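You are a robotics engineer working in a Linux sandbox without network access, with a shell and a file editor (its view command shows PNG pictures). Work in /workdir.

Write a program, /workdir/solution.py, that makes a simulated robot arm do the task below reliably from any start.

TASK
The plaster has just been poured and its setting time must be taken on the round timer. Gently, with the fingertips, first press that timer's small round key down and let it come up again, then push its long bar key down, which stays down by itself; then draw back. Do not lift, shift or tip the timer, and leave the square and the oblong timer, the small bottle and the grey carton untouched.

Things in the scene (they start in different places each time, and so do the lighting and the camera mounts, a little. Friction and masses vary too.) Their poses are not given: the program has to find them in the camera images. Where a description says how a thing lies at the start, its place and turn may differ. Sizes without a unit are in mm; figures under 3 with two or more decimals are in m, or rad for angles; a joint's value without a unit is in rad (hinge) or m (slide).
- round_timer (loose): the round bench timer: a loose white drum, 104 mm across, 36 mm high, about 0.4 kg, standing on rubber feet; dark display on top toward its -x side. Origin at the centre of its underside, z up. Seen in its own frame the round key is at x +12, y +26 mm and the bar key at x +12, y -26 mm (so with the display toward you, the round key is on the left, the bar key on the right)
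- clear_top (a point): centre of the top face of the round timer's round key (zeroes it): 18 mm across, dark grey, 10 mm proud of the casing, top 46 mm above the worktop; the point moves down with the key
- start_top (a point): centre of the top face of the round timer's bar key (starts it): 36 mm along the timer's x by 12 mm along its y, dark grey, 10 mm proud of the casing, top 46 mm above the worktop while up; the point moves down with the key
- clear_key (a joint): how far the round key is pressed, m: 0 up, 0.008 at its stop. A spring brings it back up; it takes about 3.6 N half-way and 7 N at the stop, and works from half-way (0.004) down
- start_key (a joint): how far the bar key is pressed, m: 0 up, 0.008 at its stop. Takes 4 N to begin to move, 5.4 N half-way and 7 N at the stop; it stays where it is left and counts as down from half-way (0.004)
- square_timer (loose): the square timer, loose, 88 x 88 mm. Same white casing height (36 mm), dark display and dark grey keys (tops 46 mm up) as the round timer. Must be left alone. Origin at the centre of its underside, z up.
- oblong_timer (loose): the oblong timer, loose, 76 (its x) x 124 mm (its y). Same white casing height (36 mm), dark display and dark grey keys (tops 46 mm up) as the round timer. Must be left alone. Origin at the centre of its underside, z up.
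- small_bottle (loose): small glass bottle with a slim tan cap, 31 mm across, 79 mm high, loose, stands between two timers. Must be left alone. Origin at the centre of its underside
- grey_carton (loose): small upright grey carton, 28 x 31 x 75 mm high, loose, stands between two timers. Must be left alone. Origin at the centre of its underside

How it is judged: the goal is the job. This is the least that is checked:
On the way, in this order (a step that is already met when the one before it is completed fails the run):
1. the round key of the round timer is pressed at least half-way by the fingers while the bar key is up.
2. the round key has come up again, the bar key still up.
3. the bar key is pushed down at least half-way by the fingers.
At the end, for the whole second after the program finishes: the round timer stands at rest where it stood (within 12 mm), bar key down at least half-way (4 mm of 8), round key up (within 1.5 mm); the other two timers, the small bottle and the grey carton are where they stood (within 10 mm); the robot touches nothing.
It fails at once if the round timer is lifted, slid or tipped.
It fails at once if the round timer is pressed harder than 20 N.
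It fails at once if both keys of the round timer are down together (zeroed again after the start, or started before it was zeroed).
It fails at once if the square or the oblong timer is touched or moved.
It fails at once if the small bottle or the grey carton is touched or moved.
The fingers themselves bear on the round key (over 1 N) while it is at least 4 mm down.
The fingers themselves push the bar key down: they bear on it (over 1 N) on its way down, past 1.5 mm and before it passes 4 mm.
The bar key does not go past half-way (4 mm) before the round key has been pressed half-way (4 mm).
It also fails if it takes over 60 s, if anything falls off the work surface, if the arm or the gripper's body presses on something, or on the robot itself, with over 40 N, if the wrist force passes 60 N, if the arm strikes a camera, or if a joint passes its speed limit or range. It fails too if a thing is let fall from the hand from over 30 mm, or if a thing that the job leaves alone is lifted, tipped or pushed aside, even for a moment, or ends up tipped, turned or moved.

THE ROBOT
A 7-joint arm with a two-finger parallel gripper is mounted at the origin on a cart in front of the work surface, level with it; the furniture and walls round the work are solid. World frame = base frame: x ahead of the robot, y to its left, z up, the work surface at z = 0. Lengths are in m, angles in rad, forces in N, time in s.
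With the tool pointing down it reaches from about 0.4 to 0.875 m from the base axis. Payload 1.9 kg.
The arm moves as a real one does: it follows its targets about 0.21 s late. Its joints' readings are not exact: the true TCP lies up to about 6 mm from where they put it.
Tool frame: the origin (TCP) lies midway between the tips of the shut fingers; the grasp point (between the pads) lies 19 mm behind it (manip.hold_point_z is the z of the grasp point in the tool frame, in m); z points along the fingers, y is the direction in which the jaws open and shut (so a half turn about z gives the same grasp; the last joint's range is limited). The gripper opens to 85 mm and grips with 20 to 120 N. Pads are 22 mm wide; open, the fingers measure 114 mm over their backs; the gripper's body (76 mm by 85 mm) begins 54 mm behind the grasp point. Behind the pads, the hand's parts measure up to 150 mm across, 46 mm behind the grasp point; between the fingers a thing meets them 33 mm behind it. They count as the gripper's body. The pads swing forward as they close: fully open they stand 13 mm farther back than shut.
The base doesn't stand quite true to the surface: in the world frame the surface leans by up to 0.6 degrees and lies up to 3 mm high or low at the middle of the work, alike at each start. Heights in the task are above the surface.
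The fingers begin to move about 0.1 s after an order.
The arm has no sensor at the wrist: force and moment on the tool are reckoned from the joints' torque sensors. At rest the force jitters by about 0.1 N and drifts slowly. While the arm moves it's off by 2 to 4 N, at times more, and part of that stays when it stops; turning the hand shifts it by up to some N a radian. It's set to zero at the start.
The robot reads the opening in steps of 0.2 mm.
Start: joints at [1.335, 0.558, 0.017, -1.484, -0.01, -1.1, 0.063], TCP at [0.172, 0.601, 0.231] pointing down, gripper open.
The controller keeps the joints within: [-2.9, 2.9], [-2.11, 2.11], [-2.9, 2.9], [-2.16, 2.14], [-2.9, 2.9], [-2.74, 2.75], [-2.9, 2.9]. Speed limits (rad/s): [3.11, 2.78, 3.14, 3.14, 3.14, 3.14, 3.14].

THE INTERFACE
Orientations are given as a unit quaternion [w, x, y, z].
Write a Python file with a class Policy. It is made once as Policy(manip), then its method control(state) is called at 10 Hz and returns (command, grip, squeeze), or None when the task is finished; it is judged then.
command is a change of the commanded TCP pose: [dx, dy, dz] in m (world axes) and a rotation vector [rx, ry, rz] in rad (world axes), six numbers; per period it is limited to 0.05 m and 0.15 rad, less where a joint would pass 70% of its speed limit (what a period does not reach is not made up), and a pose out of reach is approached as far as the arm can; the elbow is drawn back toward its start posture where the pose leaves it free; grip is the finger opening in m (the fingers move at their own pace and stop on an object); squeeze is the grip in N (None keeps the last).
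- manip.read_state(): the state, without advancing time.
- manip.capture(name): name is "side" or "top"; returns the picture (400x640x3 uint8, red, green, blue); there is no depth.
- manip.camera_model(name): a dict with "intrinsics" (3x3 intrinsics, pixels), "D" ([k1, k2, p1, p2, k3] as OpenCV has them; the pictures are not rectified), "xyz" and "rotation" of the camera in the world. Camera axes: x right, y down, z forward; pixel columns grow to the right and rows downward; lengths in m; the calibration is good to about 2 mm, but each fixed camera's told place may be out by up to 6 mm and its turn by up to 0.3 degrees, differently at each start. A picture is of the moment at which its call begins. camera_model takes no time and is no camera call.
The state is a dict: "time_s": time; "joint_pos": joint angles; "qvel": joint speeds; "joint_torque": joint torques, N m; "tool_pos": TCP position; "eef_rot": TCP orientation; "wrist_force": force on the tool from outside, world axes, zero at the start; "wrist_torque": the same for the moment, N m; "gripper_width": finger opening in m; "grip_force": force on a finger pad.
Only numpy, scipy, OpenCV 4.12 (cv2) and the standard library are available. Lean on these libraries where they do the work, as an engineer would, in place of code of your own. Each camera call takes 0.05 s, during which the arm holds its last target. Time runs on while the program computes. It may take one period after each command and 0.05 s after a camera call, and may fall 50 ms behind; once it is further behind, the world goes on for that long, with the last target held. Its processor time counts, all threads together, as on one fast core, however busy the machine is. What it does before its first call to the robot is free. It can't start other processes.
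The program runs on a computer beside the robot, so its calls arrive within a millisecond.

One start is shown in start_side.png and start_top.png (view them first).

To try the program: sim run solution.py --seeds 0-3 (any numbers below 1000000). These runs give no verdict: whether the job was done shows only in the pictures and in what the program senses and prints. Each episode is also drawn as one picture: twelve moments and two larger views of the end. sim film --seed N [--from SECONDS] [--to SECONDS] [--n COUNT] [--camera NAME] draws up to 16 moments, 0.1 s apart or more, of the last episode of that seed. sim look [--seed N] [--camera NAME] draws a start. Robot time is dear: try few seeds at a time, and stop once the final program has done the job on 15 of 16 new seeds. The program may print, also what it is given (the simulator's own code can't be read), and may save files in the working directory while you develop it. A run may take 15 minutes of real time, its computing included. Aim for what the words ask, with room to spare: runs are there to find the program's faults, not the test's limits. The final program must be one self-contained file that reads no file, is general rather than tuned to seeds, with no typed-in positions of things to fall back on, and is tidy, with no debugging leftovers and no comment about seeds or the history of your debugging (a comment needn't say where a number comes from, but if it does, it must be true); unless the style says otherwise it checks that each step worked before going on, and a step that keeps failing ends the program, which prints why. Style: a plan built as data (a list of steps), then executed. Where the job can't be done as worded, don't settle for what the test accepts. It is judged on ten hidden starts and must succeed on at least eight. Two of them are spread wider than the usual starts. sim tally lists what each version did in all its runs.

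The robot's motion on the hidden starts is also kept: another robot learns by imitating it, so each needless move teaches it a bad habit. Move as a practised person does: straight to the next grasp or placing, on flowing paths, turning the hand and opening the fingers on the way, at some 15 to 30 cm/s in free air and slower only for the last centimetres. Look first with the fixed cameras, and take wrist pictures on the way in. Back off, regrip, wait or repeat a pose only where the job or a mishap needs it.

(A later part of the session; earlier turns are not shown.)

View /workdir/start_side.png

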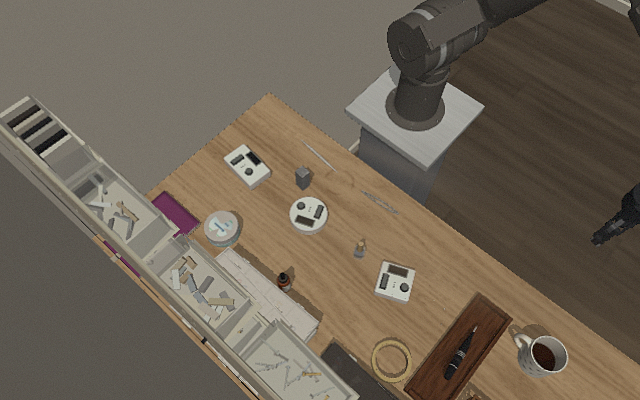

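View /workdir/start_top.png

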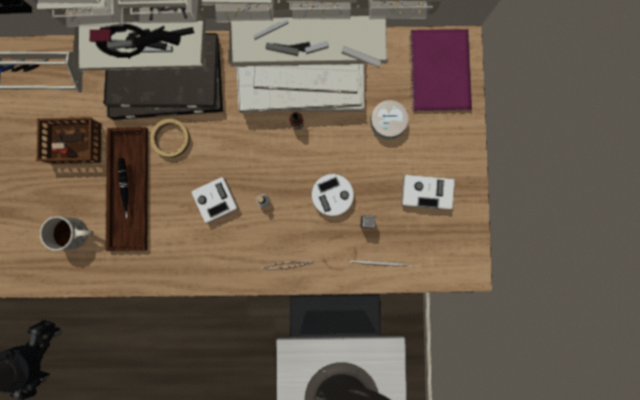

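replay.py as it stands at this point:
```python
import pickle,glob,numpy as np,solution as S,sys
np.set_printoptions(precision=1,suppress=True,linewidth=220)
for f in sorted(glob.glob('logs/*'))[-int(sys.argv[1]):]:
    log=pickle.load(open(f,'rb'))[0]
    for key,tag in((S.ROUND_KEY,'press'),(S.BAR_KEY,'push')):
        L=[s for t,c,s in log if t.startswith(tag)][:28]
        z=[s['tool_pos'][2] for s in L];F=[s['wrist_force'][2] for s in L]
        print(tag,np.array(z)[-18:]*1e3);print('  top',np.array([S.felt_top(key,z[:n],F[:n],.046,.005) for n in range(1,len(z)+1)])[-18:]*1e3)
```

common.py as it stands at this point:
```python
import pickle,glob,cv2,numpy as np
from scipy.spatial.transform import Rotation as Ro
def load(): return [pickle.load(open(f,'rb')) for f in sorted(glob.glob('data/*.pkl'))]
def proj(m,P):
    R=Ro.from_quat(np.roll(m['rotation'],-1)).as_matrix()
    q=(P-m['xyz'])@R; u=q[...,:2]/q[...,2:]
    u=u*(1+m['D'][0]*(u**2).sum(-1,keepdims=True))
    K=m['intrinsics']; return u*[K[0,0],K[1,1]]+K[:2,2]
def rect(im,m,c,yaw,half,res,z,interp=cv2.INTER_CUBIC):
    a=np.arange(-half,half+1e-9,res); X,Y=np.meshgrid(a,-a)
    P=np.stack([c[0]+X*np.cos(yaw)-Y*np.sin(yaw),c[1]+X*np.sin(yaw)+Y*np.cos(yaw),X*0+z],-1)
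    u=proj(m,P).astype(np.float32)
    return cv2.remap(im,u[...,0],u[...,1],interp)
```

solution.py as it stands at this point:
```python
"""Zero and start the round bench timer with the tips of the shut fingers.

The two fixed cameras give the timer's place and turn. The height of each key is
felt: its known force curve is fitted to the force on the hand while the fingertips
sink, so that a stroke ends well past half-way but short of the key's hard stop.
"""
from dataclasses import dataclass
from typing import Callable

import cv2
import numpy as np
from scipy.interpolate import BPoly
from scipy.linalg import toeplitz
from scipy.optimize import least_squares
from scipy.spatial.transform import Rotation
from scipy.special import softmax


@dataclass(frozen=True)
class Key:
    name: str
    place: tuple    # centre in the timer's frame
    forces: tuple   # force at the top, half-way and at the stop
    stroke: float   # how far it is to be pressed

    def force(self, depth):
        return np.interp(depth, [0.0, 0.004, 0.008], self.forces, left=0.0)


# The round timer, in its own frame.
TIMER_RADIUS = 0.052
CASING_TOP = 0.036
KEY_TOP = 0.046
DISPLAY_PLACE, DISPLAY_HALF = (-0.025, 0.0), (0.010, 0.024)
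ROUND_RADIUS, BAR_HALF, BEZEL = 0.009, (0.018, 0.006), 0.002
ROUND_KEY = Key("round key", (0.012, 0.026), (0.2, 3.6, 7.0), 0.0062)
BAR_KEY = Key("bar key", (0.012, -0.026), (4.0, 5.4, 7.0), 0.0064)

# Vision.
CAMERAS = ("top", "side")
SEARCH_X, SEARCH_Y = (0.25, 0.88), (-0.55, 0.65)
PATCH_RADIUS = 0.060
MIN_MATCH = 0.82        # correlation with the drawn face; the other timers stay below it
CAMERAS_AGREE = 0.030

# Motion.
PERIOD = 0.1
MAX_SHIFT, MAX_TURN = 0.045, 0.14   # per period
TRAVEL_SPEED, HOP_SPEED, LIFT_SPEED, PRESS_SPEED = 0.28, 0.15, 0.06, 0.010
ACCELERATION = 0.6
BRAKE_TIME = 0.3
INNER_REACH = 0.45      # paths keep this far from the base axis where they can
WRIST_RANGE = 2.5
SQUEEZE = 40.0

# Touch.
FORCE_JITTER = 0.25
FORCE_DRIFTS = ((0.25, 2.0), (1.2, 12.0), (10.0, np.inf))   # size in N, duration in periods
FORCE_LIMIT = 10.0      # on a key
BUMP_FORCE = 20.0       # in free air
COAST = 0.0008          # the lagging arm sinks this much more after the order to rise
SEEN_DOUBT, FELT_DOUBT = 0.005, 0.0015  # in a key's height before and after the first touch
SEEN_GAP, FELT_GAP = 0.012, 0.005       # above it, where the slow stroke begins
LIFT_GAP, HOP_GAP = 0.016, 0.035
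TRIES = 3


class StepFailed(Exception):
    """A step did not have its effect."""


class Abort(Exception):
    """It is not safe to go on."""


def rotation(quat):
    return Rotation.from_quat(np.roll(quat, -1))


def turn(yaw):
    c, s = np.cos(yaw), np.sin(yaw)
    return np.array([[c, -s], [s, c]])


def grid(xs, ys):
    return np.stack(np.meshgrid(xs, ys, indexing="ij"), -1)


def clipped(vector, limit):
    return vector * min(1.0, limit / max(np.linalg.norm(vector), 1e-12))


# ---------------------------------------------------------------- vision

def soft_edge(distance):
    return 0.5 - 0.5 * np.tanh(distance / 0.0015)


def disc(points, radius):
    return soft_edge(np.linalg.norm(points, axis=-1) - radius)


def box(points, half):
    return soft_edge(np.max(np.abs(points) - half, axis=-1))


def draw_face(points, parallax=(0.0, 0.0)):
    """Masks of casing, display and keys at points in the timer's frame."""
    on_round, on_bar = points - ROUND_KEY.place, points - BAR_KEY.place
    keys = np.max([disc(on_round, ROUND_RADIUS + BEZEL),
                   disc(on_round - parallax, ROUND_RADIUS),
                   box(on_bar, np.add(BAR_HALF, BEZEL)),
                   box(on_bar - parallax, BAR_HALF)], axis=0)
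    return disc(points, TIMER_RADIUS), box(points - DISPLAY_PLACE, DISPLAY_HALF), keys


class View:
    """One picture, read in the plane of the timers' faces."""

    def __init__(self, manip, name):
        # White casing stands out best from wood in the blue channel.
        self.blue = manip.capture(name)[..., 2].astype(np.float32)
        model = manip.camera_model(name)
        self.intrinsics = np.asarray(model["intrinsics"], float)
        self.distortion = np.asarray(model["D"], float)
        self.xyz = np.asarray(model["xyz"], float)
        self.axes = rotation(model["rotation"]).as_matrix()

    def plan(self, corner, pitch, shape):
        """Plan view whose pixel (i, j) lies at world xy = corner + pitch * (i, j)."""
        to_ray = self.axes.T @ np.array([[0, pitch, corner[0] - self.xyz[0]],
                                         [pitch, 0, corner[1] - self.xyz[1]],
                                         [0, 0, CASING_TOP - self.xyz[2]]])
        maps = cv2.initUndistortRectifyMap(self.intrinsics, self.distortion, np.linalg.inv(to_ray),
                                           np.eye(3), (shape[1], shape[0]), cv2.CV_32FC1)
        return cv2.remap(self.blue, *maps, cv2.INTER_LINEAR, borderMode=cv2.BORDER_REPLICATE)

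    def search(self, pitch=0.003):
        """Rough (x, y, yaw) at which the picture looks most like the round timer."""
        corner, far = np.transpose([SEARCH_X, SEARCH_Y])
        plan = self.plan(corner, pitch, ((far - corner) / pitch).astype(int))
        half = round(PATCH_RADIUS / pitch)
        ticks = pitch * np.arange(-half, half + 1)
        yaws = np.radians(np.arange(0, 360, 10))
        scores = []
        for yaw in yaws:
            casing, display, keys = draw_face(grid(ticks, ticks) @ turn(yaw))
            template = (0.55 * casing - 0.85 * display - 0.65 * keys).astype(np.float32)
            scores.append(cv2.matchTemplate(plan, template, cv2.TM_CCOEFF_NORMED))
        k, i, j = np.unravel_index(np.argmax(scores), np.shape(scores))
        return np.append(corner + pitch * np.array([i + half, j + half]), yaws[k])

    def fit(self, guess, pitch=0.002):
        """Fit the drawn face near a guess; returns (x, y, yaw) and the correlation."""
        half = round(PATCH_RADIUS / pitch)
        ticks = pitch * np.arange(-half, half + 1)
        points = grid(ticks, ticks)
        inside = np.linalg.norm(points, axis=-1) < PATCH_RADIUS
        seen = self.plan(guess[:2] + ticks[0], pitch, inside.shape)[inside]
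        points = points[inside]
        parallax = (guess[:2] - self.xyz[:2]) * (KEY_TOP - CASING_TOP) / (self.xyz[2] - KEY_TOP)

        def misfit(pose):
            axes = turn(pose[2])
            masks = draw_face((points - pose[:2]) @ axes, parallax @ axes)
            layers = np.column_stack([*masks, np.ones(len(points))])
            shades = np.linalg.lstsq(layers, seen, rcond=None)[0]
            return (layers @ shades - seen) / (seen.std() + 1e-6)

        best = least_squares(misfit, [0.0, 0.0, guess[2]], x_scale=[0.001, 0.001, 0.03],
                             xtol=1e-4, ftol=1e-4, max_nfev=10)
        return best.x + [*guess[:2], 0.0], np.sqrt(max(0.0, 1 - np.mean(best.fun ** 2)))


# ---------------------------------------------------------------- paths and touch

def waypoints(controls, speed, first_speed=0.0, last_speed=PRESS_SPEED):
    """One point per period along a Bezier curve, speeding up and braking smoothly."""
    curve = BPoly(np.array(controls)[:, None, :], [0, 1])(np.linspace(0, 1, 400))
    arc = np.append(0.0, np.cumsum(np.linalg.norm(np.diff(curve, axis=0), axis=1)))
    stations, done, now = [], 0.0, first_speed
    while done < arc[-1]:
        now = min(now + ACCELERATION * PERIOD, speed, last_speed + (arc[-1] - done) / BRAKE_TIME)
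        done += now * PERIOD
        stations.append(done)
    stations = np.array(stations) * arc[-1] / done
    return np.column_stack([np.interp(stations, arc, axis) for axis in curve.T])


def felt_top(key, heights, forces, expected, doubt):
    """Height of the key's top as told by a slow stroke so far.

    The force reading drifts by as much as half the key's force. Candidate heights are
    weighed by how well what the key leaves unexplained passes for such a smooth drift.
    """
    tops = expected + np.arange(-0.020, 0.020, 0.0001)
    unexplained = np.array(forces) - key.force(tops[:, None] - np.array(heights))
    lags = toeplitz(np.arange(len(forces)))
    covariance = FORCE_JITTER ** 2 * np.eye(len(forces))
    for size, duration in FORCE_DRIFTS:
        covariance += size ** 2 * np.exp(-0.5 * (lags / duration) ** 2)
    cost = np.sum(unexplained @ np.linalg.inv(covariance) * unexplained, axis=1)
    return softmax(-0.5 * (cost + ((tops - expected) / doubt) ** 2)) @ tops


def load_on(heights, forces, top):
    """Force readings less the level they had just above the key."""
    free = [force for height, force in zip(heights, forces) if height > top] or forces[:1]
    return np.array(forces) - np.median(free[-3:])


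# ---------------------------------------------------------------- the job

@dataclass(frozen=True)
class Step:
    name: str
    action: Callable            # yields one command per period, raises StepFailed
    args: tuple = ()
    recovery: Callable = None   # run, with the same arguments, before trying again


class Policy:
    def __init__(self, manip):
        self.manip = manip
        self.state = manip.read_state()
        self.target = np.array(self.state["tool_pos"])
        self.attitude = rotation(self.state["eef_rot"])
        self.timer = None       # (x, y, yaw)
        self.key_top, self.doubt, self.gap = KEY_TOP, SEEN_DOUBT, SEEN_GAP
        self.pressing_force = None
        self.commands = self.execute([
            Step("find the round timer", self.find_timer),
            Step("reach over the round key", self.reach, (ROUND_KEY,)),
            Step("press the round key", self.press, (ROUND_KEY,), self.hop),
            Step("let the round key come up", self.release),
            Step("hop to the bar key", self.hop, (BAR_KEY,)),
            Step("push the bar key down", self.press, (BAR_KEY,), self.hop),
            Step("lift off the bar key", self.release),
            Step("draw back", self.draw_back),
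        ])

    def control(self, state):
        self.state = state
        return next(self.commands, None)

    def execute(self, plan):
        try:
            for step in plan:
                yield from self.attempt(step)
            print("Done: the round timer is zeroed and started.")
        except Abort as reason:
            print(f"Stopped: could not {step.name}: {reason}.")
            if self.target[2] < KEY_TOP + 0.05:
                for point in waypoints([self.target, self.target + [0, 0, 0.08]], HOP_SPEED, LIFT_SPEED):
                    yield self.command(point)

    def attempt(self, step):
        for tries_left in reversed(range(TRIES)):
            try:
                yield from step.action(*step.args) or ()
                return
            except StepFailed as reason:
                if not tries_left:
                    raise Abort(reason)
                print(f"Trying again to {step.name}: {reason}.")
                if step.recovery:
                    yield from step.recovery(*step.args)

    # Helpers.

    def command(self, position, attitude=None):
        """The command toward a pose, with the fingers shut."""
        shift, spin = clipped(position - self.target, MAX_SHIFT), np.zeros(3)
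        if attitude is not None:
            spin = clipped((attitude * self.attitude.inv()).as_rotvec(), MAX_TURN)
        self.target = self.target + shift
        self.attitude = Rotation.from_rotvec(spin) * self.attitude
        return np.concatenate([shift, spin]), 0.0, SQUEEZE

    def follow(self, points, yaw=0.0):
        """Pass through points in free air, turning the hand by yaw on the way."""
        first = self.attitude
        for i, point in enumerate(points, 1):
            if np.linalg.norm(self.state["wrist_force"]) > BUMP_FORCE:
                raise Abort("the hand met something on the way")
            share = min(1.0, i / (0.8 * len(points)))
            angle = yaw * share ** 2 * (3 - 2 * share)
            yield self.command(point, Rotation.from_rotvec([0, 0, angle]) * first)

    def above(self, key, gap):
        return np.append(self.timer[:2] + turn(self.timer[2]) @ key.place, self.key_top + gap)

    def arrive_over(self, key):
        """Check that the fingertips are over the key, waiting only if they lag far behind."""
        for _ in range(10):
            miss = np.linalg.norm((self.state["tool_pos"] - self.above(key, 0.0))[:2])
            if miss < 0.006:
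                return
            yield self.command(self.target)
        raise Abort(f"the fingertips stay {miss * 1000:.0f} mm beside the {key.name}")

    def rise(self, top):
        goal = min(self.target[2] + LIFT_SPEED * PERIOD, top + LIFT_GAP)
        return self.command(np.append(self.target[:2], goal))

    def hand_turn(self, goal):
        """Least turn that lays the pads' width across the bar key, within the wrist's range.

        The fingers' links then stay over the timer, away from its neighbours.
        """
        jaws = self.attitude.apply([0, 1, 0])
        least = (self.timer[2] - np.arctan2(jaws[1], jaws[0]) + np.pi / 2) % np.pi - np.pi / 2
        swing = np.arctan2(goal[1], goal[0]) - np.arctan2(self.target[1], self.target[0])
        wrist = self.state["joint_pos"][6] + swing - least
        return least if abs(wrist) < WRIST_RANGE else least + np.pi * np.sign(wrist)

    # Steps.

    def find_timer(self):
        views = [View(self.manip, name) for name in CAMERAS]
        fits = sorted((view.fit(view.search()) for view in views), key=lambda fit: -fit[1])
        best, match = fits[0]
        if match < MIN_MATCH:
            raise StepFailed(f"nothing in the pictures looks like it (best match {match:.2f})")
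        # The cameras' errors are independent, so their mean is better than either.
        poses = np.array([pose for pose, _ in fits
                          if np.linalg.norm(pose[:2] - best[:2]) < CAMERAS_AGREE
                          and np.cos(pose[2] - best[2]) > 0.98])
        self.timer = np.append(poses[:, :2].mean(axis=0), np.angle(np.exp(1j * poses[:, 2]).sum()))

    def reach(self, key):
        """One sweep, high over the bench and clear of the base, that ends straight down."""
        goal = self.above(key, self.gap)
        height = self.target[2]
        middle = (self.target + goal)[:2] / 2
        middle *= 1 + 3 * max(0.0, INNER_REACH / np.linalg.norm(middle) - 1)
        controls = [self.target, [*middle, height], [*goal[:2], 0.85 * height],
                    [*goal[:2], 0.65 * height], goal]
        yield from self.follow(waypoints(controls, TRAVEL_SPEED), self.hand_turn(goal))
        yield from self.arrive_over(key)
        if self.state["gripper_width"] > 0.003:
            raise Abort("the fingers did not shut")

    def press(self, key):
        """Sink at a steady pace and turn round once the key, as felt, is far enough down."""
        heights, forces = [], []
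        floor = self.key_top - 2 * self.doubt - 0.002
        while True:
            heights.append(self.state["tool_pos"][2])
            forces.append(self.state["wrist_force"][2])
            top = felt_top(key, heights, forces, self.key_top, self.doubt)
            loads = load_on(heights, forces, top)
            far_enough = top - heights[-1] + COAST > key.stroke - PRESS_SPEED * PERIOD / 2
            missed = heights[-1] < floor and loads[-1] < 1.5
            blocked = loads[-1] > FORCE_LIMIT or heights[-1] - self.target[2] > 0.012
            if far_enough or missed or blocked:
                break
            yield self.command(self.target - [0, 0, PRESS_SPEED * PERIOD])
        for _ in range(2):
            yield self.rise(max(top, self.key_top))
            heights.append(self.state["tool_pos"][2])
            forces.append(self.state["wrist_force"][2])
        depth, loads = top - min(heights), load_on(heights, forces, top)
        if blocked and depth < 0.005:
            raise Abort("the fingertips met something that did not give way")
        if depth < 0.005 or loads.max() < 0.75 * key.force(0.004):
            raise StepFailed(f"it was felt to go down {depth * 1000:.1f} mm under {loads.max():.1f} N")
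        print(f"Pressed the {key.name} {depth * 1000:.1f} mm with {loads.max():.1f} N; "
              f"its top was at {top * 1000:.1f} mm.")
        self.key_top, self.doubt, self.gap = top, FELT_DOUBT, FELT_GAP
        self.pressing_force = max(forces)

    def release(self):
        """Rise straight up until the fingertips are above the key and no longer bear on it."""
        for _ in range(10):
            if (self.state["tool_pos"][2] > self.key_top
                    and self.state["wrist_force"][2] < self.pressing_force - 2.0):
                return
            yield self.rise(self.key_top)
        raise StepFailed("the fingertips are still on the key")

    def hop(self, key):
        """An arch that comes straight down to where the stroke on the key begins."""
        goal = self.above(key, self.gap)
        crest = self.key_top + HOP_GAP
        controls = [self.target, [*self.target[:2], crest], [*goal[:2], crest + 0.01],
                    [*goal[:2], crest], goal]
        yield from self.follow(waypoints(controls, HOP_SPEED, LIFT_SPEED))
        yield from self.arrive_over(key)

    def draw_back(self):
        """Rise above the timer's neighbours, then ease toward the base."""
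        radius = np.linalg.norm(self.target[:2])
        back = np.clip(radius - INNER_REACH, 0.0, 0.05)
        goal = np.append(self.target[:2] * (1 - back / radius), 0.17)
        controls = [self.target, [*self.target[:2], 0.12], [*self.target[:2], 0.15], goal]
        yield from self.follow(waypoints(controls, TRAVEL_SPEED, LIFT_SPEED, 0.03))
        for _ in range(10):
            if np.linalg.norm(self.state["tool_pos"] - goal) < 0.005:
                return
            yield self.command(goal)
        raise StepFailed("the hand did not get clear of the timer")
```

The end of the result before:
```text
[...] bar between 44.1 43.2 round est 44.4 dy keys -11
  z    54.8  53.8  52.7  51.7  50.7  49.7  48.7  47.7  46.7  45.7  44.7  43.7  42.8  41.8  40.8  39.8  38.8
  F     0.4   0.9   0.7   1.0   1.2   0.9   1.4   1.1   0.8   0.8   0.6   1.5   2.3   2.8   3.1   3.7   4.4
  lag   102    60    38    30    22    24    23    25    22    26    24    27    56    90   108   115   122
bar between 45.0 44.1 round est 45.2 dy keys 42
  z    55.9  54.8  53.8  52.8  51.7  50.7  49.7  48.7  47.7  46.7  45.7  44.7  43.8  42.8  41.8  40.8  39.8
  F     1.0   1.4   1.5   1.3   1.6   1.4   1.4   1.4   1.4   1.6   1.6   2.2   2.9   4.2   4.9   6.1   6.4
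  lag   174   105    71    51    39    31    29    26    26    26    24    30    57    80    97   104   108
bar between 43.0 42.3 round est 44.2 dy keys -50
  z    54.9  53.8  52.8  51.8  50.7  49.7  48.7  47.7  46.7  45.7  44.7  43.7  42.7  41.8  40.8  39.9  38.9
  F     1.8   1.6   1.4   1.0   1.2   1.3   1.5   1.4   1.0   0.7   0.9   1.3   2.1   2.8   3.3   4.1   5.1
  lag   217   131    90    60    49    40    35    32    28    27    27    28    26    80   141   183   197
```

```bash
cd /workdir; cat > ed2.py <<'E'
s=open('solution.py').read()
def between(a,b,new):
    global s
    i=s.index(a); j=s.index(b,i); s=s[:i]+new+s[j:]
def rep(a,b):
    global s
    assert a in s,a; s=s.replace(a,b)
between('FORCE_JITTER','FORCE_LIMIT','''# Errors of the force reading (N) and of the arm's lag (m): (size, duration in periods).
FORCE_NOISE = ((0.25, 0.1), (0.25, 2.0), (1.2, 12.0), (10.0, np.inf))
LAG_NOISE = ((4e-6, 0.1), (15e-6, 5.0), (0.01, np.inf))
SAGS = np.linspace(0.00007, 0.00022, 11)    # extra lag against the round key's spring
SAG_DEPTH = 0.0027      # over which it builds up
SAG_SAMPLES, SAG_COST_CAP = 10, 20.0
''')
between('def felt_top','# ---------------------------------------------------------------- the job','''def surprise(series, noise):
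    """Chi-square of series (time on the last axis) if they were nothing but such noise."""
    apart = toeplitz(np.arange(series.shape[-1]))
    covariance = sum(size ** 2 * np.exp(-0.5 * (apart / duration) ** 2) for size, duration in noise)
    return np.sum(series @ np.linalg.inv(covariance) * series, axis=-1)


class Stroke:
    """What the arm feels during one slow, steady stroke onto a key."""

    def __init__(self, key, expected_top, doubt):
        self.key = key
        self.tops = expected_top + np.arange(-0.020, 0.020, 0.0001)
        self.prior = ((self.tops - expected_top) / doubt) ** 2
        self.heights, self.forces, self.lags = [], [], []

    def record(self, state, target):
        self.heights.append(state["tool_pos"][2])
        self.forces.append(state["wrist_force"][2])
        self.lags.append(state["tool_pos"][2] - target[2])

    def top(self):
        """Height of the key's top: candidates are weighed by what they leave unexplained."""
        depths = self.tops[:, None] - np.array(self.heights)
        cost = self.prior + surprise(self.forces - self.key.force(depths), FORCE_NOISE)
        if self.key is ROUND_KEY:
            # Its force sets in softly, but the arm starts to lag a little more right at the
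            # touch. The cap leaves the matter to the force when a sticking joint hides this.
            sags = SAGS[:, None, None] * np.tanh(np.maximum(depths, 0.0) / SAG_DEPTH)
            unexplained = (self.lags - sags)[..., -SAG_SAMPLES:]
            cost += np.minimum(surprise(unexplained, LAG_NOISE).min(axis=0), SAG_COST_CAP)
        return softmax(-0.5 * cost) @ self.tops

    def loads(self, top):
        """Force readings less the level they had just above the key."""
        free = [force for height, force in zip(self.heights, self.forces) if height > top]
        return np.array(self.forces) - np.median(free[-3:] or self.forces[:1])


''')
between('        heights, forces = [], []','    def release','''        stroke = Stroke(key, self.key_top, self.doubt)
        floor = self.key_top - 2 * self.doubt - 0.002
        while True:
            stroke.record(self.state, self.target)
            top, height = stroke.top(), stroke.heights[-1]
            load = stroke.loads(top)[-1]
            far_enough = top - height + COAST > key.stroke - PRESS_SPEED * PERIOD / 2
            missed = height < floor and load < 1.5
            blocked = load > FORCE_LIMIT or stroke.lags[-1] > 0.012
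            if far_enough or missed or blocked:
                break
            yield self.command(self.target - [0, 0, PRESS_SPEED * PERIOD])
        for _ in range(2):
            yield self.rise(max(top, self.key_top))
            stroke.record(self.state, self.target)
        depth, load = top - min(stroke.heights), stroke.loads(top).max()
        if blocked and depth < 0.005:
            raise Abort("the fingertips met something that did not give way")
        if depth < 0.005 or load < 0.75 * key.force(0.004):
            raise StepFailed(f"it was felt to go down {depth * 1000:.1f} mm under {load:.1f} N")
        print(f"Pressed the {key.name} {depth * 1000:.1f} mm with {load:.1f} N; "
              f"its top was at {top * 1000:.1f} mm.")
        self.key_top, self.doubt, self.gap = top, FELT_DOUBT, FELT_GAP
        self.pressing_force = max(stroke.forces)

''')
open('solution.py','w').write(s)
E
python3 ed2.py
cat > replay.py <<'E'
import pickle,glob,numpy as np,solution as S,sys,time
np.set_printoptions(precision=1,suppress=True,linewidth=220)
for f in sorted(glob.glob('logs/*'))[3:]:
    log=pickle.load(open(f,'rb'))[0]
    k=S.Stroke(S.ROUND_KEY,.046,.005);T=[];t0=time.process_time()
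    for t,c,s in [l for l in log if l[0].startswith('press')][:-2]: k.record(s,c); T.append(k.top())
    print(np.array(T)[-5:]*1e3,'max early depth %.1f'%(1e3*max((np.array(T)-k.heights)[:-7])),'ms %.1f'%((time.process_time()-t0)/len(T)*1e3))
E
python3 replay.py
```

```text
[44.  44.1 44.1 44.1 44.1] max early depth -2.4 ms 0.4
[44.4 44.5 44.5 44.5 44.5] max early depth -4.1 ms 0.6
[41.8 43.3 43.7 43.7 43.8] max early depth -3.7 ms 0.9
[42.8 42.8 42.8 42.8 42.8] max early depth -3.0 ms 0.5
[44.9 44.9 44.9 44.9 44.9] max early depth -3.9 ms 0.5
[42.7 42.7 42.7 42.7 42.7] max early depth -2.3 ms 0.6
[43.9 43.7 43.7 43.8 43.8] max early depth -3.8 ms 0.5
[44.8 44.9 44.9 44.9 44.9] max early depth -3.9 ms 0.5
[40.7 42.8 42.7 42.6 43. ] max early depth -3.8 ms 0.5
```

```bash
cd /workdir; cp solution.py reach.py; cat >> reach.py <<'E'

_P=Policy
class Policy(_P):
    def execute(s,plan):
        s.timer=np.array([0.42,0.0,0.0]); s.key_top=0.038
        yield from s.reach(ROUND_KEY)
        for i in range(20):
            yield s.command(s.target-[.004,0,0]); st=s.state
            if i%2: print(s.target.round(4),st['tool_pos'].round(4),rotation(st['eef_rot']).apply([0,0,1]).round(3),st['joint_pos'].round(2))
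E
sim run reach.py --seeds 7
```

```text
seed 7: ran (6.6 s)
  peaks (forces smoothed over 0.04 s; joint_speed as a share of its limit): {'wrist_N': 0.95, 'joint_speed': 0.26}
  printed:
    [0.424 0.026 0.05 ] [0.4306 0.0264 0.0521] [ 0.001  0.001 -1.   ] [ 0.25  0.59 -0.15 -2.12  0.19 -0.45 -1.62]
    [0.416 0.026 0.05 ] [0.424  0.0269 0.0506] [-0.001  0.003 -1.   ] [ 0.26  0.59 -0.16 -2.13  0.21 -0.44 -1.64]
    [0.408 0.026 0.05 ] [0.4162 0.0263 0.0511] [ 0.     0.001 -1.   ] [ 0.28  0.59 -0.19 -2.14  0.25 -0.43 -1.67]
    [0.4   0.026 0.05 ] [0.408  0.0266 0.051 ] [-0.     0.001 -1.   ] [ 0.31  0.59 -0.23 -2.14  0.31 -0.43 -1.73]
    [0.392 0.026 0.05 ] [0.4008 0.0265 0.0508] [ 0.002 -0.    -1.   ] [ 0.35  0.6  -0.28 -2.15  0.38 -0.43 -1.79]
    [0.384 0.026 0.05 ] [0.3938 0.0261 0.0508] [ 0.005 -0.001 -1.   ] [ 0.39  0.62 -0.33 -2.15  0.45 -0.44 -1.87]
    [0.376 0.026 0.05 ] [0.3856 0.0259 0.0508] [ 0.005 -0.002 -1.   ] [ 0.43  0.63 -0.39 -2.15  0.53 -0.45 -1.95]
    [0.368 0.026 0.05 ] [0.3775 0.0258 0.0508] [ 0.004 -0.002 -1.   ] [ 0.48  0.65 -0.45 -2.15  0.62 -0.46 -2.03]
    [0.36  0.026 0.05 ] [0.3693 0.0257 0.0508] [ 0.004 -0.002 -1.   ] [ 0.52  0.67 -0.52 -2.15  0.71 -0.49 -2.12]
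    [0.352 0.026 0.05 ] [0.361  0.0256 0.0507] [ 0.003 -0.003 -1.   ] [ 0.57  0.7  -0.59 -2.15  0.81 -0.52 -2.21]
seed 7 drawn, picture: /workdir/pics/film_30_7.png
1 run
```

```bash
cd /workdir; sed -i 's/^WRIST_RANGE = 2.5/WRIST_RANGE = 2.3/' solution.py; cp solution.py retry.py; cat >> retry.py <<'E'

_P=Policy
class Policy(_P):
    n=0
    def press(s,key):
        keep=s.key_top,s.doubt,s.gap
        yield from super().press(key); s.n+=1
        if s.n==1:
            s.key_top,s.doubt,s.gap=keep; raise StepFailed('forced')
E
sim run retry.py --seeds 8; sed -n '1,75p;195,400p' solution.py
```

```text
seed 8: ran (13.98 s, 0.18 s of it while the program computed)
  peaks (forces smoothed over 0.04 s; joint_speed as a share of its limit): {'wrist_N': 7.78, 'joint_speed': 0.46}
  printed:
    Pressed the round key 5.8 mm with 5.6 N; its top was at 43.1 mm.
    Trying again to press the round key: forced.
    Pressed the round key 5.7 mm with 4.9 N; its top was at 43.0 mm.
    Pressed the bar key 6.2 mm with 5.8 N; its top was at 43.0 mm.
    Done: the round timer is zeroed and started.
seed 8 drawn, picture: /workdir/pics/film_31_8.png
1 run
"""Zero and start the round bench timer with the tips of the shut fingers.

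The two fixed cameras give the timer's place and turn. The height of each key is
felt: its known force curve is fitted to the force on the hand while the fingertips
sink, so that a stroke ends well past half-way but short of the key's hard stop.
"""
from dataclasses import dataclass
from typing import Callable

import cv2
import numpy as np
from scipy.interpolate import BPoly
from scipy.linalg import toeplitz
from scipy.optimize import least_squares
from scipy.spatial.transform import Rotation
from scipy.special import softmax


@dataclass(frozen=True)
class Key:
    name: str
    place: tuple    # centre in the timer's frame
    forces: tuple   # force at the top, half-way and at the stop
    stroke: float   # how far it is to be pressed

    def force(self, depth):
        return np.interp(depth, [0.0, 0.004, 0.008], self.forces, left=0.0)


# The round timer, in its own frame.
TIMER_RADIUS = 0.052
CASING_TOP = 0.036
KEY_TOP = 0.046
DISPLAY_PLACE, DISPLAY_HALF = (-0.025, 0.0), (0.010, 0.024)
ROUND_RADIUS, BAR_HALF, BEZEL = 0.009, (0.018, 0.006), 0.002
ROUND_KEY = Key("round key", (0.012, 0.026), (0.2, 3.6, 7.0), 0.0062)
BAR_KEY = Key("bar key", (0.012, -0.026), (4.0, 5.4, 7.0), 0.0064)

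# Vision.
CAMERAS = ("top", "side")
SEARCH_X, SEARCH_Y = (0.25, 0.88), (-0.55, 0.65)
PATCH_RADIUS = 0.060
MIN_MATCH = 0.82        # correlation with the drawn face; the other timers stay below it
CAMERAS_AGREE = 0.030

# Motion.
PERIOD = 0.1
MAX_SHIFT, MAX_TURN = 0.045, 0.14   # per period
TRAVEL_SPEED, HOP_SPEED, LIFT_SPEED, PRESS_SPEED = 0.28, 0.15, 0.06, 0.010
ACCELERATION = 0.6
BRAKE_TIME = 0.3
INNER_REACH = 0.45      # paths keep this far from the base axis where they can
WRIST_RANGE = 2.3
SQUEEZE = 40.0

# Touch.
# Errors of the force reading (N) and of the arm's lag (m): (size, duration in periods).
FORCE_NOISE = ((0.25, 0.1), (0.25, 2.0), (1.2, 12.0), (10.0, np.inf))
LAG_NOISE = ((4e-6, 0.1), (15e-6, 5.0), (0.01, np.inf))
SAGS = np.linspace(0.00007, 0.00022, 11)    # extra lag against the round key's spring
SAG_DEPTH = 0.0027      # over which it builds up
SAG_SAMPLES, SAG_COST_CAP = 10, 20.0
FORCE_LIMIT = 10.0      # on a key
BUMP_FORCE = 20.0       # in free air
COAST = 0.0008          # the lagging arm sinks this much more after the order to rise
SEEN_DOUBT, FELT_DOUBT = 0.005, 0.0015  # in a key's height before and after the first touch
SEEN_GAP, FELT_GAP = 0.012, 0.005       # above it, where the slow stroke begins
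LIFT_GAP, HOP_GAP = 0.016, 0.035
TRIES = 3


class StepFailed(Exception):
    """A step did not have its effect."""


    """Chi-square of series (time on the last axis) if they were nothing but such noise."""
    apart = toeplitz(np.arange(series.shape[-1]))
    covariance = sum(size ** 2 * np.exp(-0.5 * (apart / duration) ** 2) for size, duration in noise)
    return np.sum(series @ np.linalg.inv(covariance) * series, axis=-1)


class Stroke:
    """What the arm feels during one slow, steady stroke onto a key."""

    def __init__(self, key, expected_top, doubt):
        self.key = key
        self.tops = expected_top + np.arange(-0.020, 0.020, 0.0001)
        self.prior = ((self.tops - expected_top) / doubt) ** 2
        self.heights, self.forces, self.lags = [], [], []

    def record(self, state, target):
        self.heights.append(state["tool_pos"][2])
        self.forces.append(state["wrist_force"][2])
        self.lags.append(state["tool_pos"][2] - target[2])

    def top(self):
        """Height of the key's top: candidates are weighed by what they leave unexplained."""
        depths = self.tops[:, None] - np.array(self.heights)
        cost = self.prior + surprise(self.forces - self.key.force(depths), FORCE_NOISE)
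        if self.key is ROUND_KEY:
            # Its force sets in softly, but the arm starts to lag a little more right at the
            # touch. The cap leaves the matter to the force when a sticking joint hides this.
            sags = SAGS[:, None, None] * np.tanh(np.maximum(depths, 0.0) / SAG_DEPTH)
            unexplained = (self.lags - sags)[..., -SAG_SAMPLES:]
            cost += np.minimum(surprise(unexplained, LAG_NOISE).min(axis=0), SAG_COST_CAP)
        return softmax(-0.5 * cost) @ self.tops

    def loads(self, top):
        """Force readings less the level they had just above the key."""
        free = [force for height, force in zip(self.heights, self.forces) if height > top]
        return np.array(self.forces) - np.median(free[-3:] or self.forces[:1])


# ---------------------------------------------------------------- the job

@dataclass(frozen=True)
class Step:
    name: str
    action: Callable            # yields one command per period, raises StepFailed
    args: tuple = ()
    recovery: Callable = None   # run, with the same arguments, before trying again


class Policy:
    def __init__(self, manip):
        self.manip = manip
        self.state = manip.read_state()
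        self.target = np.array(self.state["tool_pos"])
        self.attitude = rotation(self.state["eef_rot"])
        self.timer = None       # (x, y, yaw)
        self.key_top, self.doubt, self.gap = KEY_TOP, SEEN_DOUBT, SEEN_GAP
        self.pressing_force = None
        self.commands = self.execute([
            Step("find the round timer", self.find_timer),
            Step("reach over the round key", self.reach, (ROUND_KEY,)),
            Step("press the round key", self.press, (ROUND_KEY,), self.hop),
            Step("let the round key come up", self.release),
            Step("hop to the bar key", self.hop, (BAR_KEY,)),
            Step("push the bar key down", self.press, (BAR_KEY,), self.hop),
            Step("lift off the bar key", self.release),
            Step("draw back", self.draw_back),
        ])

    def control(self, state):
        self.state = state
        return next(self.commands, None)

    def execute(self, plan):
        try:
            for step in plan:
                yield from self.attempt(step)
            print("Done: the round timer is zeroed and started.")
        except Abort as reason:
            print(f"Stopped: could not {step.name}: {reason}.")
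            if self.target[2] < KEY_TOP + 0.05:
                for point in waypoints([self.target, self.target + [0, 0, 0.08]], HOP_SPEED, LIFT_SPEED):
                    yield self.command(point)

    def attempt(self, step):
        for tries_left in reversed(range(TRIES)):
            try:
                yield from step.action(*step.args) or ()
                return
            except StepFailed as reason:
                if not tries_left:
                    raise Abort(reason)
                print(f"Trying again to {step.name}: {reason}.")
                if step.recovery:
                    yield from step.recovery(*step.args)

    # Helpers.

    def command(self, position, attitude=None):
        """The command toward a pose, with the fingers shut."""
        shift, spin = clipped(position - self.target, MAX_SHIFT), np.zeros(3)
        if attitude is not None:
            spin = clipped((attitude * self.attitude.inv()).as_rotvec(), MAX_TURN)
        self.target = self.target + shift
        self.attitude = Rotation.from_rotvec(spin) * self.attitude
        return np.concatenate([shift, spin]), 0.0, SQUEEZE

    def follow(self, points, yaw=0.0):
        """Pass through points in free air, turning the hand by yaw on the way."""
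        first = self.attitude
        for i, point in enumerate(points, 1):
            if np.linalg.norm(self.state["wrist_force"]) > BUMP_FORCE:
                raise Abort("the hand met something on the way")
            share = min(1.0, i / (0.8 * len(points)))
            angle = yaw * share ** 2 * (3 - 2 * share)
            yield self.command(point, Rotation.from_rotvec([0, 0, angle]) * first)

    def above(self, key, gap):
        return np.append(self.timer[:2] + turn(self.timer[2]) @ key.place, self.key_top + gap)

    def arrive_over(self, key):
        """Check that the fingertips are over the key, waiting only if they lag far behind."""
        for _ in range(10):
            miss = np.linalg.norm((self.state["tool_pos"] - self.above(key, 0.0))[:2])
            if miss < 0.006:
                return
            yield self.command(self.target)
        raise Abort(f"the fingertips stay {miss * 1000:.0f} mm beside the {key.name}")

    def rise(self, top):
        goal = min(self.target[2] + LIFT_SPEED * PERIOD, top + LIFT_GAP)
        return self.command(np.append(self.target[:2], goal))

    def hand_turn(self, goal):
        """Least turn that lays the pads' width across the bar key, within the wrist's range.

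        The fingers' links then stay over the timer, away from its neighbours.
        """
        jaws = self.attitude.apply([0, 1, 0])
        least = (self.timer[2] - np.arctan2(jaws[1], jaws[0]) + np.pi / 2) % np.pi - np.pi / 2
        swing = np.arctan2(goal[1], goal[0]) - np.arctan2(self.target[1], self.target[0])
        wrist = self.state["joint_pos"][6] + swing - least
        return least if abs(wrist) < WRIST_RANGE else least + np.pi * np.sign(wrist)

    # Steps.

    def find_timer(self):
        views = [View(self.manip, name) for name in CAMERAS]
        fits = sorted((view.fit(view.search()) for view in views), key=lambda fit: -fit[1])
        best, match = fits[0]
        if match < MIN_MATCH:
            raise StepFailed(f"nothing in the pictures looks like it (best match {match:.2f})")
        # The cameras' errors are independent, so their mean is better than either.
        poses = np.array([pose for pose, _ in fits
                          if np.linalg.norm(pose[:2] - best[:2]) < CAMERAS_AGREE
                          and np.cos(pose[2] - best[2]) > 0.98])
        self.timer = np.append(poses[:, :2].mean(axis=0), np.angle(np.exp(1j * poses[:, 2]).sum()))

    def reach(self, key):
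        """One sweep, high over the bench and clear of the base, that ends straight down."""
        goal = self.above(key, self.gap)
        height = self.target[2]
        middle = (self.target + goal)[:2] / 2
        middle *= 1 + 3 * max(0.0, INNER_REACH / np.linalg.norm(middle) - 1)
        controls = [self.target, [*middle, height], [*goal[:2], 0.85 * height],
                    [*goal[:2], 0.65 * height], goal]
        yield from self.follow(waypoints(controls, TRAVEL_SPEED), self.hand_turn(goal))
        yield from self.arrive_over(key)
        if self.state["gripper_width"] > 0.003:
            raise Abort("the fingers did not shut")

    def press(self, key):
        """Sink at a steady pace and turn round once the key, as felt, is far enough down."""
        stroke = Stroke(key, self.key_top, self.doubt)
        floor = self.key_top - 2 * self.doubt - 0.002
        while True:
            stroke.record(self.state, self.target)
            top, height = stroke.top(), stroke.heights[-1]
            load = stroke.loads(top)[-1]
            far_enough = top - height + COAST > key.stroke - PRESS_SPEED * PERIOD / 2
            missed = height < floor and load < 1.5
            blocked = load > FORCE_LIMIT or stroke.lags[-1] > 0.012
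            if far_enough or missed or blocked:
                break
            yield self.command(self.target - [0, 0, PRESS_SPEED * PERIOD])
        for _ in range(2):
            yield self.rise(max(top, self.key_top))
            stroke.record(self.state, self.target)
        depth, load = top - min(stroke.heights), stroke.loads(top).max()
        if blocked and depth < 0.005:
            raise Abort("the fingertips met something that did not give way")
        if depth < 0.005 or load < 0.75 * key.force(0.004):
            raise StepFailed(f"it was felt to go down {depth * 1000:.1f} mm under {load:.1f} N")
        print(f"Pressed the {key.name} {depth * 1000:.1f} mm with {load:.1f} N; "
              f"its top was at {top * 1000:.1f} mm.")
        self.key_top, self.doubt, self.gap = top, FELT_DOUBT, FELT_GAP
        self.pressing_force = max(stroke.forces)

    def release(self):
        """Rise straight up until the fingertips are above the key and no longer bear on it."""
        for _ in range(10):
            if (self.state["tool_pos"][2] > self.key_top
                    and self.state["wrist_force"][2] < self.pressing_force - 2.0):
                return
            yield self.rise(self.key_top)
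        raise StepFailed("the fingertips are still on the key")
```

```bash
cd /workdir; sed -i 's/# paths keep this far from/# paths keep about this far from/' solution.py; sim run solution.py --seeds 100-107 | grep -v -e printed
```

```text
seed 100: ran (12.76 s, 0.16 s of it while the program computed)
  peaks (forces smoothed over 0.04 s; joint_speed as a share of its limit): {'wrist_N': 8.76, 'joint_speed': 0.23}
    Pressed the round key 6.5 mm with 5.7 N; its top was at 44.7 mm.
    Pressed the bar key 6.3 mm with 6.2 N; its top was at 44.4 mm.
    Done: the round timer is zeroed and started.
seed 101: ran (12.37 s, 0.17 s of it while the program computed)
  peaks (forces smoothed over 0.04 s; joint_speed as a share of its limit): {'wrist_N': 7.61, 'joint_speed': 0.21}
    Pressed the round key 6.4 mm with 5.6 N; its top was at 44.7 mm.
    Pressed the bar key 6.3 mm with 5.7 N; its top was at 45.1 mm.
    Done: the round timer is zeroed and started.
seed 102: ran (11.33 s, 0.13 s of it while the program computed)
  peaks (forces smoothed over 0.04 s; joint_speed as a share of its limit): {'wrist_N': 5.91, 'joint_speed': 0.21}
    Pressed the round key 6.2 mm with 5.4 N; its top was at 44.4 mm.
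    Pressed the bar key 6.1 mm with 5.6 N; its top was at 44.8 mm.
    Done: the round timer is zeroed and started.
seed 103: ran (12.03 s, 0.13 s of it while the program computed)
  peaks (forces smoothed over 0.04 s; joint_speed as a share of its limit): {'wrist_N': 6.38, 'joint_speed': 0.2}
    Pressed the round key 6.6 mm with 6.3 N; its top was at 44.9 mm.
    Pressed the bar key 6.1 mm with 6.2 N; its top was at 45.2 mm.
    Done: the round timer is zeroed and started.
seed 104: ran (10.85 s, 0.15 s of it while the program computed)
  peaks (forces smoothed over 0.04 s; joint_speed as a share of its limit): {'wrist_N': 6.98, 'joint_speed': 0.14}
    Pressed the round key 6.1 mm with 5.7 N; its top was at 42.4 mm.
    Pressed the bar key 6.1 mm with 5.3 N; its top was at 42.9 mm.
    Done: the round timer is zeroed and started.
seed 105: ran (11.72 s, 0.12 s of it while the program computed)
  peaks (forces smoothed over 0.04 s; joint_speed as a share of its limit): {'wrist_N': 6.8, 'joint_speed': 0.18}
    Pressed the round key 6.7 mm with 4.8 N; its top was at 43.9 mm.
    Pressed the bar key 6.2 mm with 6.3 N; its top was at 44.4 mm.
    Done: the round timer is zeroed and started.
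seed 106: ran (12.67 s, 0.17 s of it while the program computed)
  peaks (forces smoothed over 0.04 s; joint_speed as a share of its limit): {'wrist_N': 6.87, 'joint_speed': 0.19}
    Pressed the round key 6.5 mm with 4.9 N; its top was at 44.7 mm.
    Pressed the bar key 6.4 mm with 6.4 N; its top was at 44.5 mm.
    Done: the round timer is zeroed and started.
seed 107: ran (12.82 s, 0.12 s of it while the program computed)
  peaks (forces smoothed over 0.04 s; joint_speed as a share of its limit): {'wrist_N': 10.06, 'joint_speed': 0.19}
    Pressed the round key 6.4 mm with 5.7 N; its top was at 44.5 mm.
    Pressed the bar key 6.6 mm with 5.2 N; its top was at 45.1 mm.
    Done: the round timer is zeroed and started.
seed 100 drawn, picture: /workdir/pics/film_39_100.png
seed 101 drawn, picture: /workdir/pics/film_39_101.png
seed 102 drawn, picture: /workdir/pics/film_39_102.png
seed 103 drawn, picture: /workdir/pics/film_39_103.png
seed 104 drawn, picture: /workdir/pics/film_39_104.png
seed 105 drawn, picture: /workdir/pics/film_39_105.png
seed 106 drawn, picture: /workdir/pics/film_39_106.png
seed 107 drawn, picture: /workdir/pics/film_39_107.png
8 run
```

View /workdir/pics/film_39_107.png

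```bash
cd /workdir; sim film --seed 107 --from 6 --to 11.5 --n 12 --camera side
```

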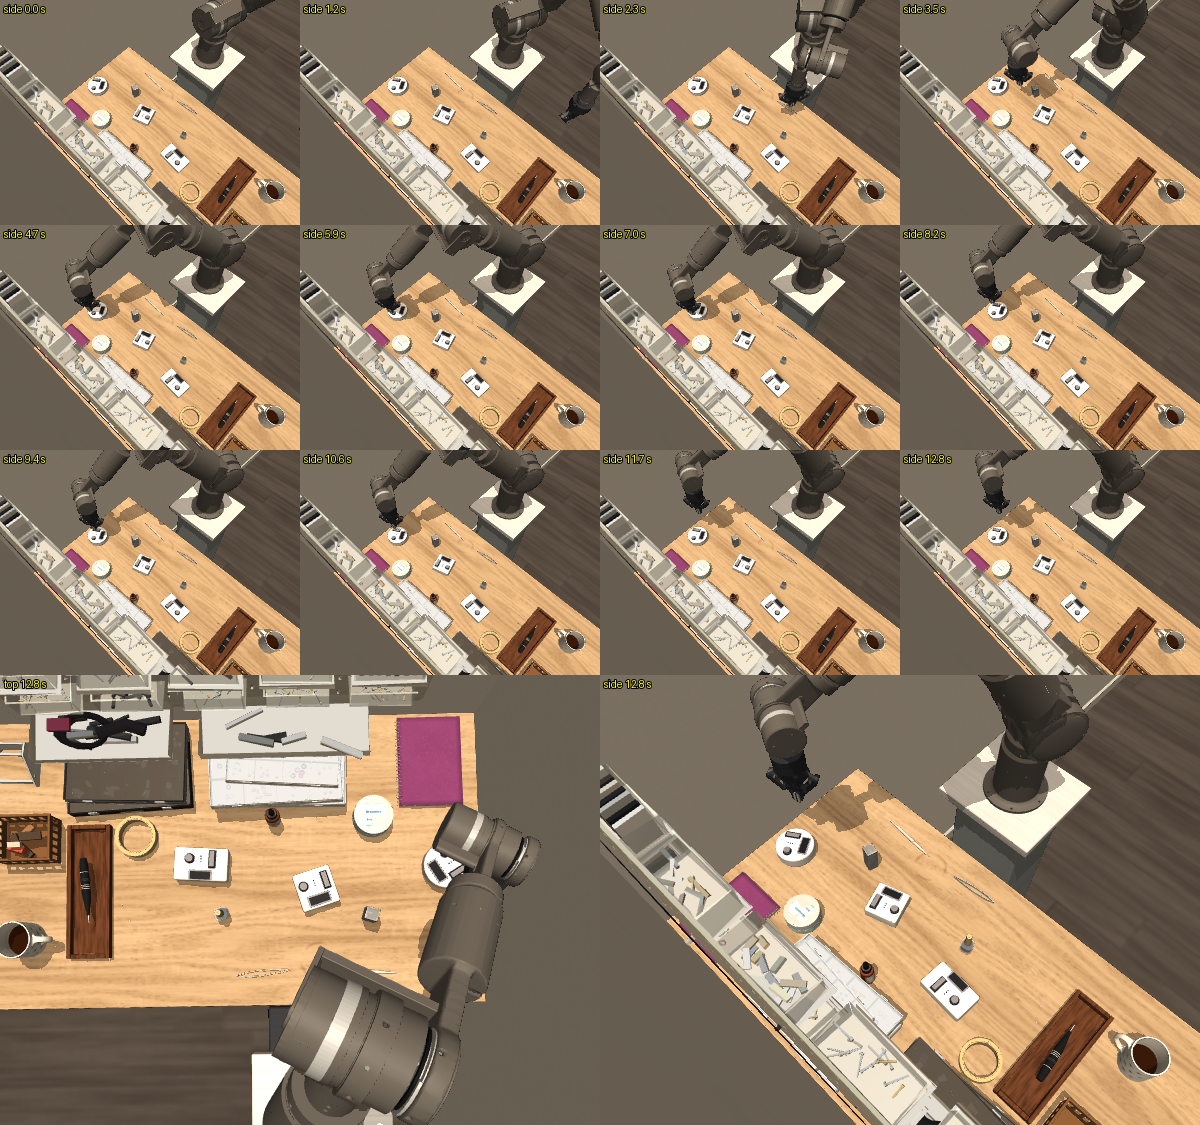

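```text
picture: /workdir/pics/part_0_107.png
```

```bash
cd /workdir; cat > wall.py <<'E'
from common import *
D=load()
def ray(m,px):
    R=Ro.from_quat(np.roll(m['rotation'],-1)).as_matrix()
    u=cv2.undistortPoints(np.array([[px]],float),m['intrinsics'],m['D'])[0,0]; return R@[*u,1]
d=D[0]
a=cv2.resize(d['top'][0][240:400,370:530],None,fx=5,fy=5,interpolation=cv2.INTER_NEAREST)
b=cv2.resize(d['side'][0][70:230,260:420],None,fx=5,fy=5,interpolation=cv2.INTER_NEAREST)
cv2.imwrite('v.png',np.hstack([a,b])[...,::-1])
E
python3 wall.py
```

View /workdir/v.png

View /workdir/pics/part_0_107.png

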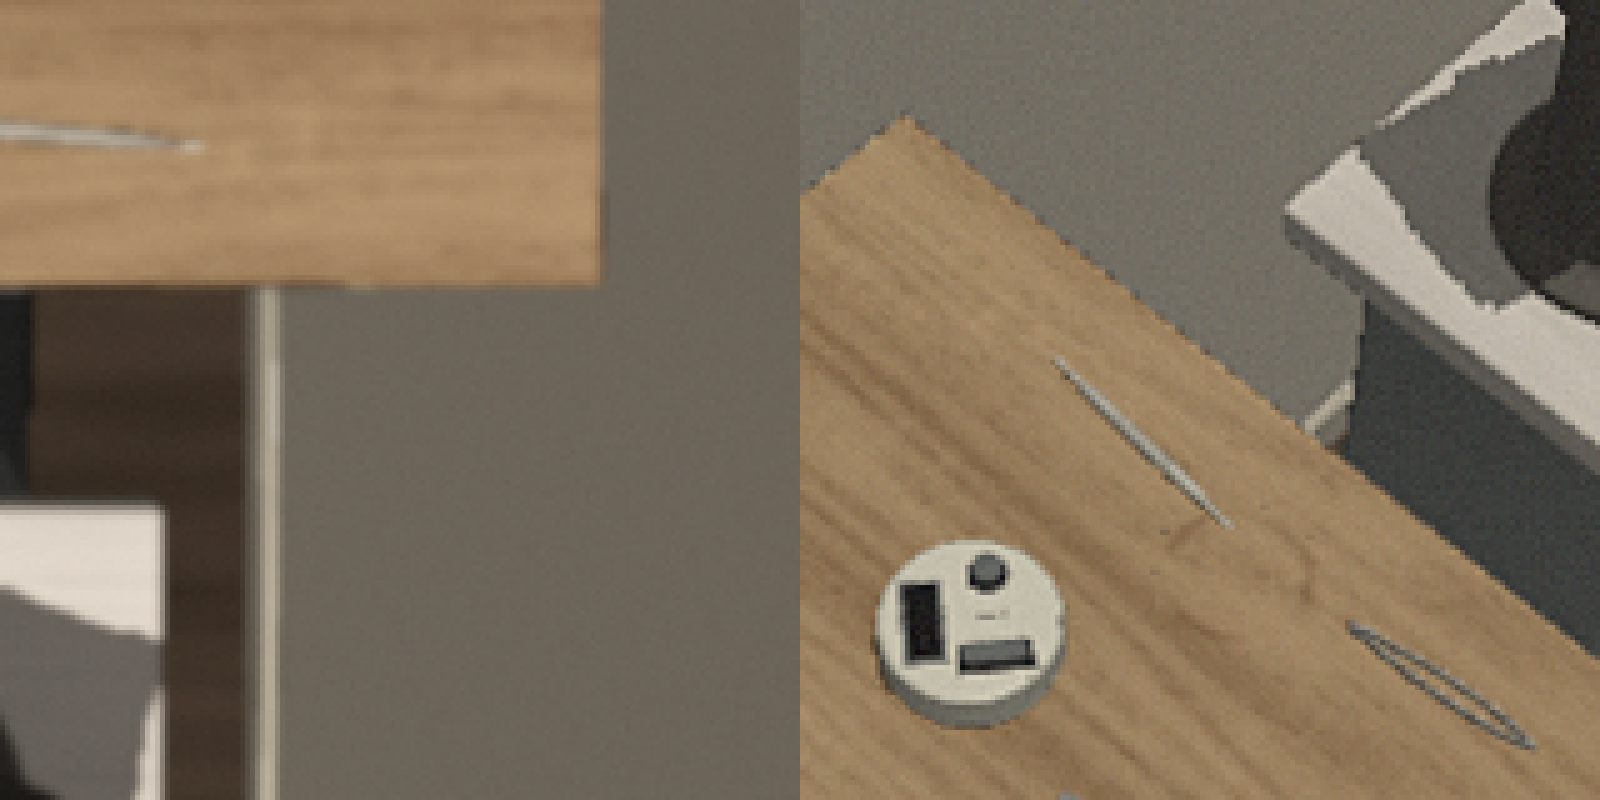

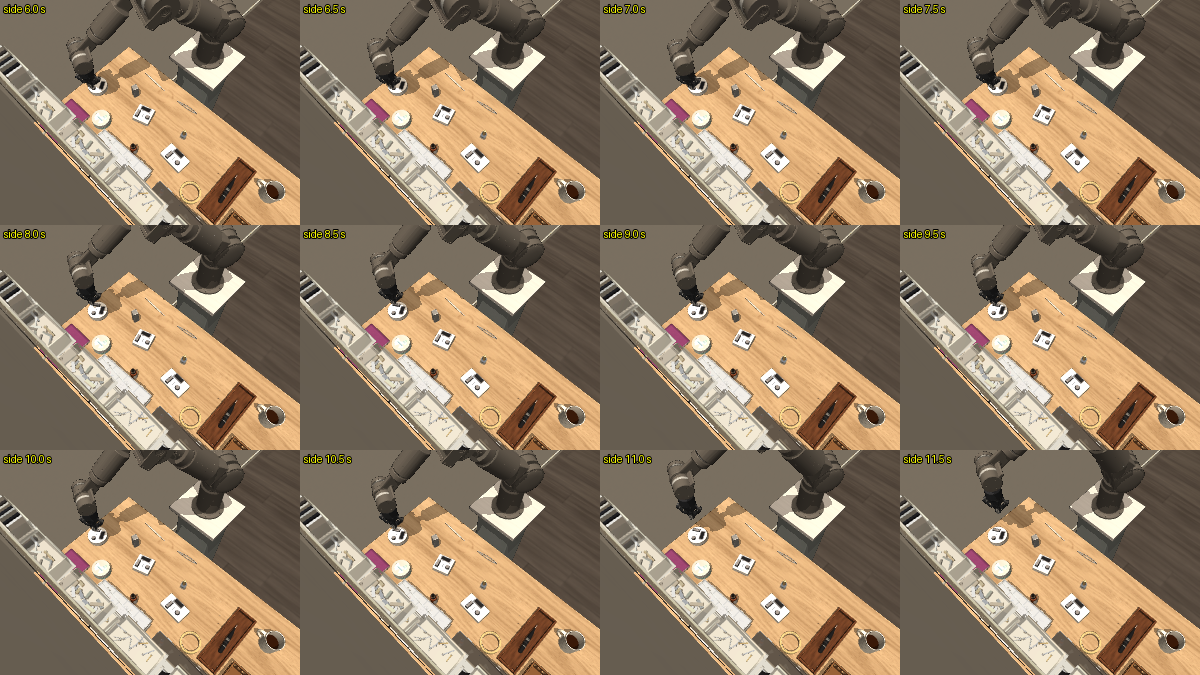

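```bash
cd /workdir; cat >> wall.py <<'E'
a=ray(d['top_m'],(425.5,320)); b=ray(d['side_m'],(365.5,149)); A=d['top_m']['xyz'];B=d['side_m']['xyz']
t=np.linalg.solve(np.c_[a[1:],-b[1:]],(B-A)[1:]); print('skirting',A+t[0]*a,B+t[1]*b)
a=ray(d['top_m'],(489.5,270)); print('table edge',A-a*A[2]/a[2])
E
python3 wall.py; sim run solution.py --seeds 108-115 | grep -v -e printed
```

```text
skirting [ 0.06288219 -0.390008   -0.88430676] [-0.25841049 -0.390008   -0.88430676]
table edge [ 0.32789426 -0.37717372  0.        ]
seed 108: ran (12.07 s, 0.17 s of it while the program computed)
  peaks (forces smoothed over 0.04 s; joint_speed as a share of its limit): {'wrist_N': 6.58, 'joint_speed': 0.26}
    Pressed the round key 6.0 mm with 5.5 N; its top was at 44.2 mm.
    Pressed the bar key 6.3 mm with 6.6 N; its top was at 44.1 mm.
    Done: the round timer is zeroed and started.
seed 109: ran (11.67 s, 0.17 s of it while the program computed)
  peaks (forces smoothed over 0.04 s; joint_speed as a share of its limit): {'wrist_N': 6.3, 'joint_speed': 0.22}
    Pressed the round key 6.3 mm with 4.6 N; its top was at 44.5 mm.
    Pressed the bar key 6.3 mm with 5.4 N; its top was at 45.0 mm.
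    Done: the round timer is zeroed and started.
seed 110: ran (12.31 s, 0.21 s of it while the program computed)
  peaks (forces smoothed over 0.04 s; joint_speed as a share of its limit): {'wrist_N': 6.3, 'joint_speed': 0.21}
    Pressed the round key 6.6 mm with 6.1 N; its top was at 44.8 mm.
    Pressed the bar key 6.4 mm with 6.6 N; its top was at 44.6 mm.
    Done: the round timer is zeroed and started.
seed 111: ran (11.98 s, 0.18 s of it while the program computed)
  peaks (forces smoothed over 0.04 s; joint_speed as a share of its limit): {'wrist_N': 5.88, 'joint_speed': 0.2}
    Pressed the round key 6.4 mm with 6.0 N; its top was at 44.5 mm.
    Pressed the bar key 6.2 mm with 6.8 N; its top was at 44.9 mm.
    Done: the round timer is zeroed and started.
seed 112: ran (10.59 s, 0.19 s of it while the program computed)
  peaks (forces smoothed over 0.04 s; joint_speed as a share of its limit): {'wrist_N': 7.22, 'joint_speed': 0.28}
    Pressed the round key 5.9 mm with 4.2 N; its top was at 43.0 mm.
    Pressed the bar key 5.9 mm with 6.2 N; its top was at 43.3 mm.
    Done: the round timer is zeroed and started.
seed 113: ran (11.51 s, 0.21 s of it while the program computed)
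  peaks (forces smoothed over 0.04 s; joint_speed as a share of its limit): {'wrist_N': 7.43, 'joint_speed': 0.24}
    Pressed the round key 5.7 mm with 5.0 N; its top was at 43.9 mm.
    Pressed the bar key 6.2 mm with 6.7 N; its top was at 43.6 mm.
    Done: the round timer is zeroed and started.
seed 114: ran (11.97 s, 0.17 s of it while the program computed)
  peaks (forces smoothed over 0.04 s; joint_speed as a share of its limit): {'wrist_N': 6.18, 'joint_speed': 0.33}
    Pressed the round key 6.6 mm with 5.1 N; its top was at 44.7 mm.
    Pressed the bar key 6.4 mm with 6.1 N; its top was at 44.4 mm.
    Done: the round timer is zeroed and started.
seed 115: ran (11.81 s, 0.21 s of it while the program computed)
  peaks (forces smoothed over 0.04 s; joint_speed as a share of its limit): {'wrist_N': 7.97, 'joint_speed': 0.31}
    Pressed the round key 6.0 mm with 6.2 N; its top was at 44.2 mm.
    Pressed the bar key 6.3 mm with 5.6 N; its top was at 44.5 mm.
    Done: the round timer is zeroed and started.
seed 108 drawn, picture: /workdir/pics/film_47_108.png
seed 109 drawn, picture: /workdir/pics/film_47_109.png
seed 110 drawn, picture: /workdir/pics/film_47_110.png
seed 111 drawn, picture: /workdir/pics/film_47_111.png
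seed 112 drawn, picture: /workdir/pics/film_47_112.png
seed 113 drawn, picture: /workdir/pics/film_47_113.png
seed 114 drawn, picture: /workdir/pics/film_47_114.png
seed 115 drawn, picture: /workdir/pics/film_47_115.png
8 run
```

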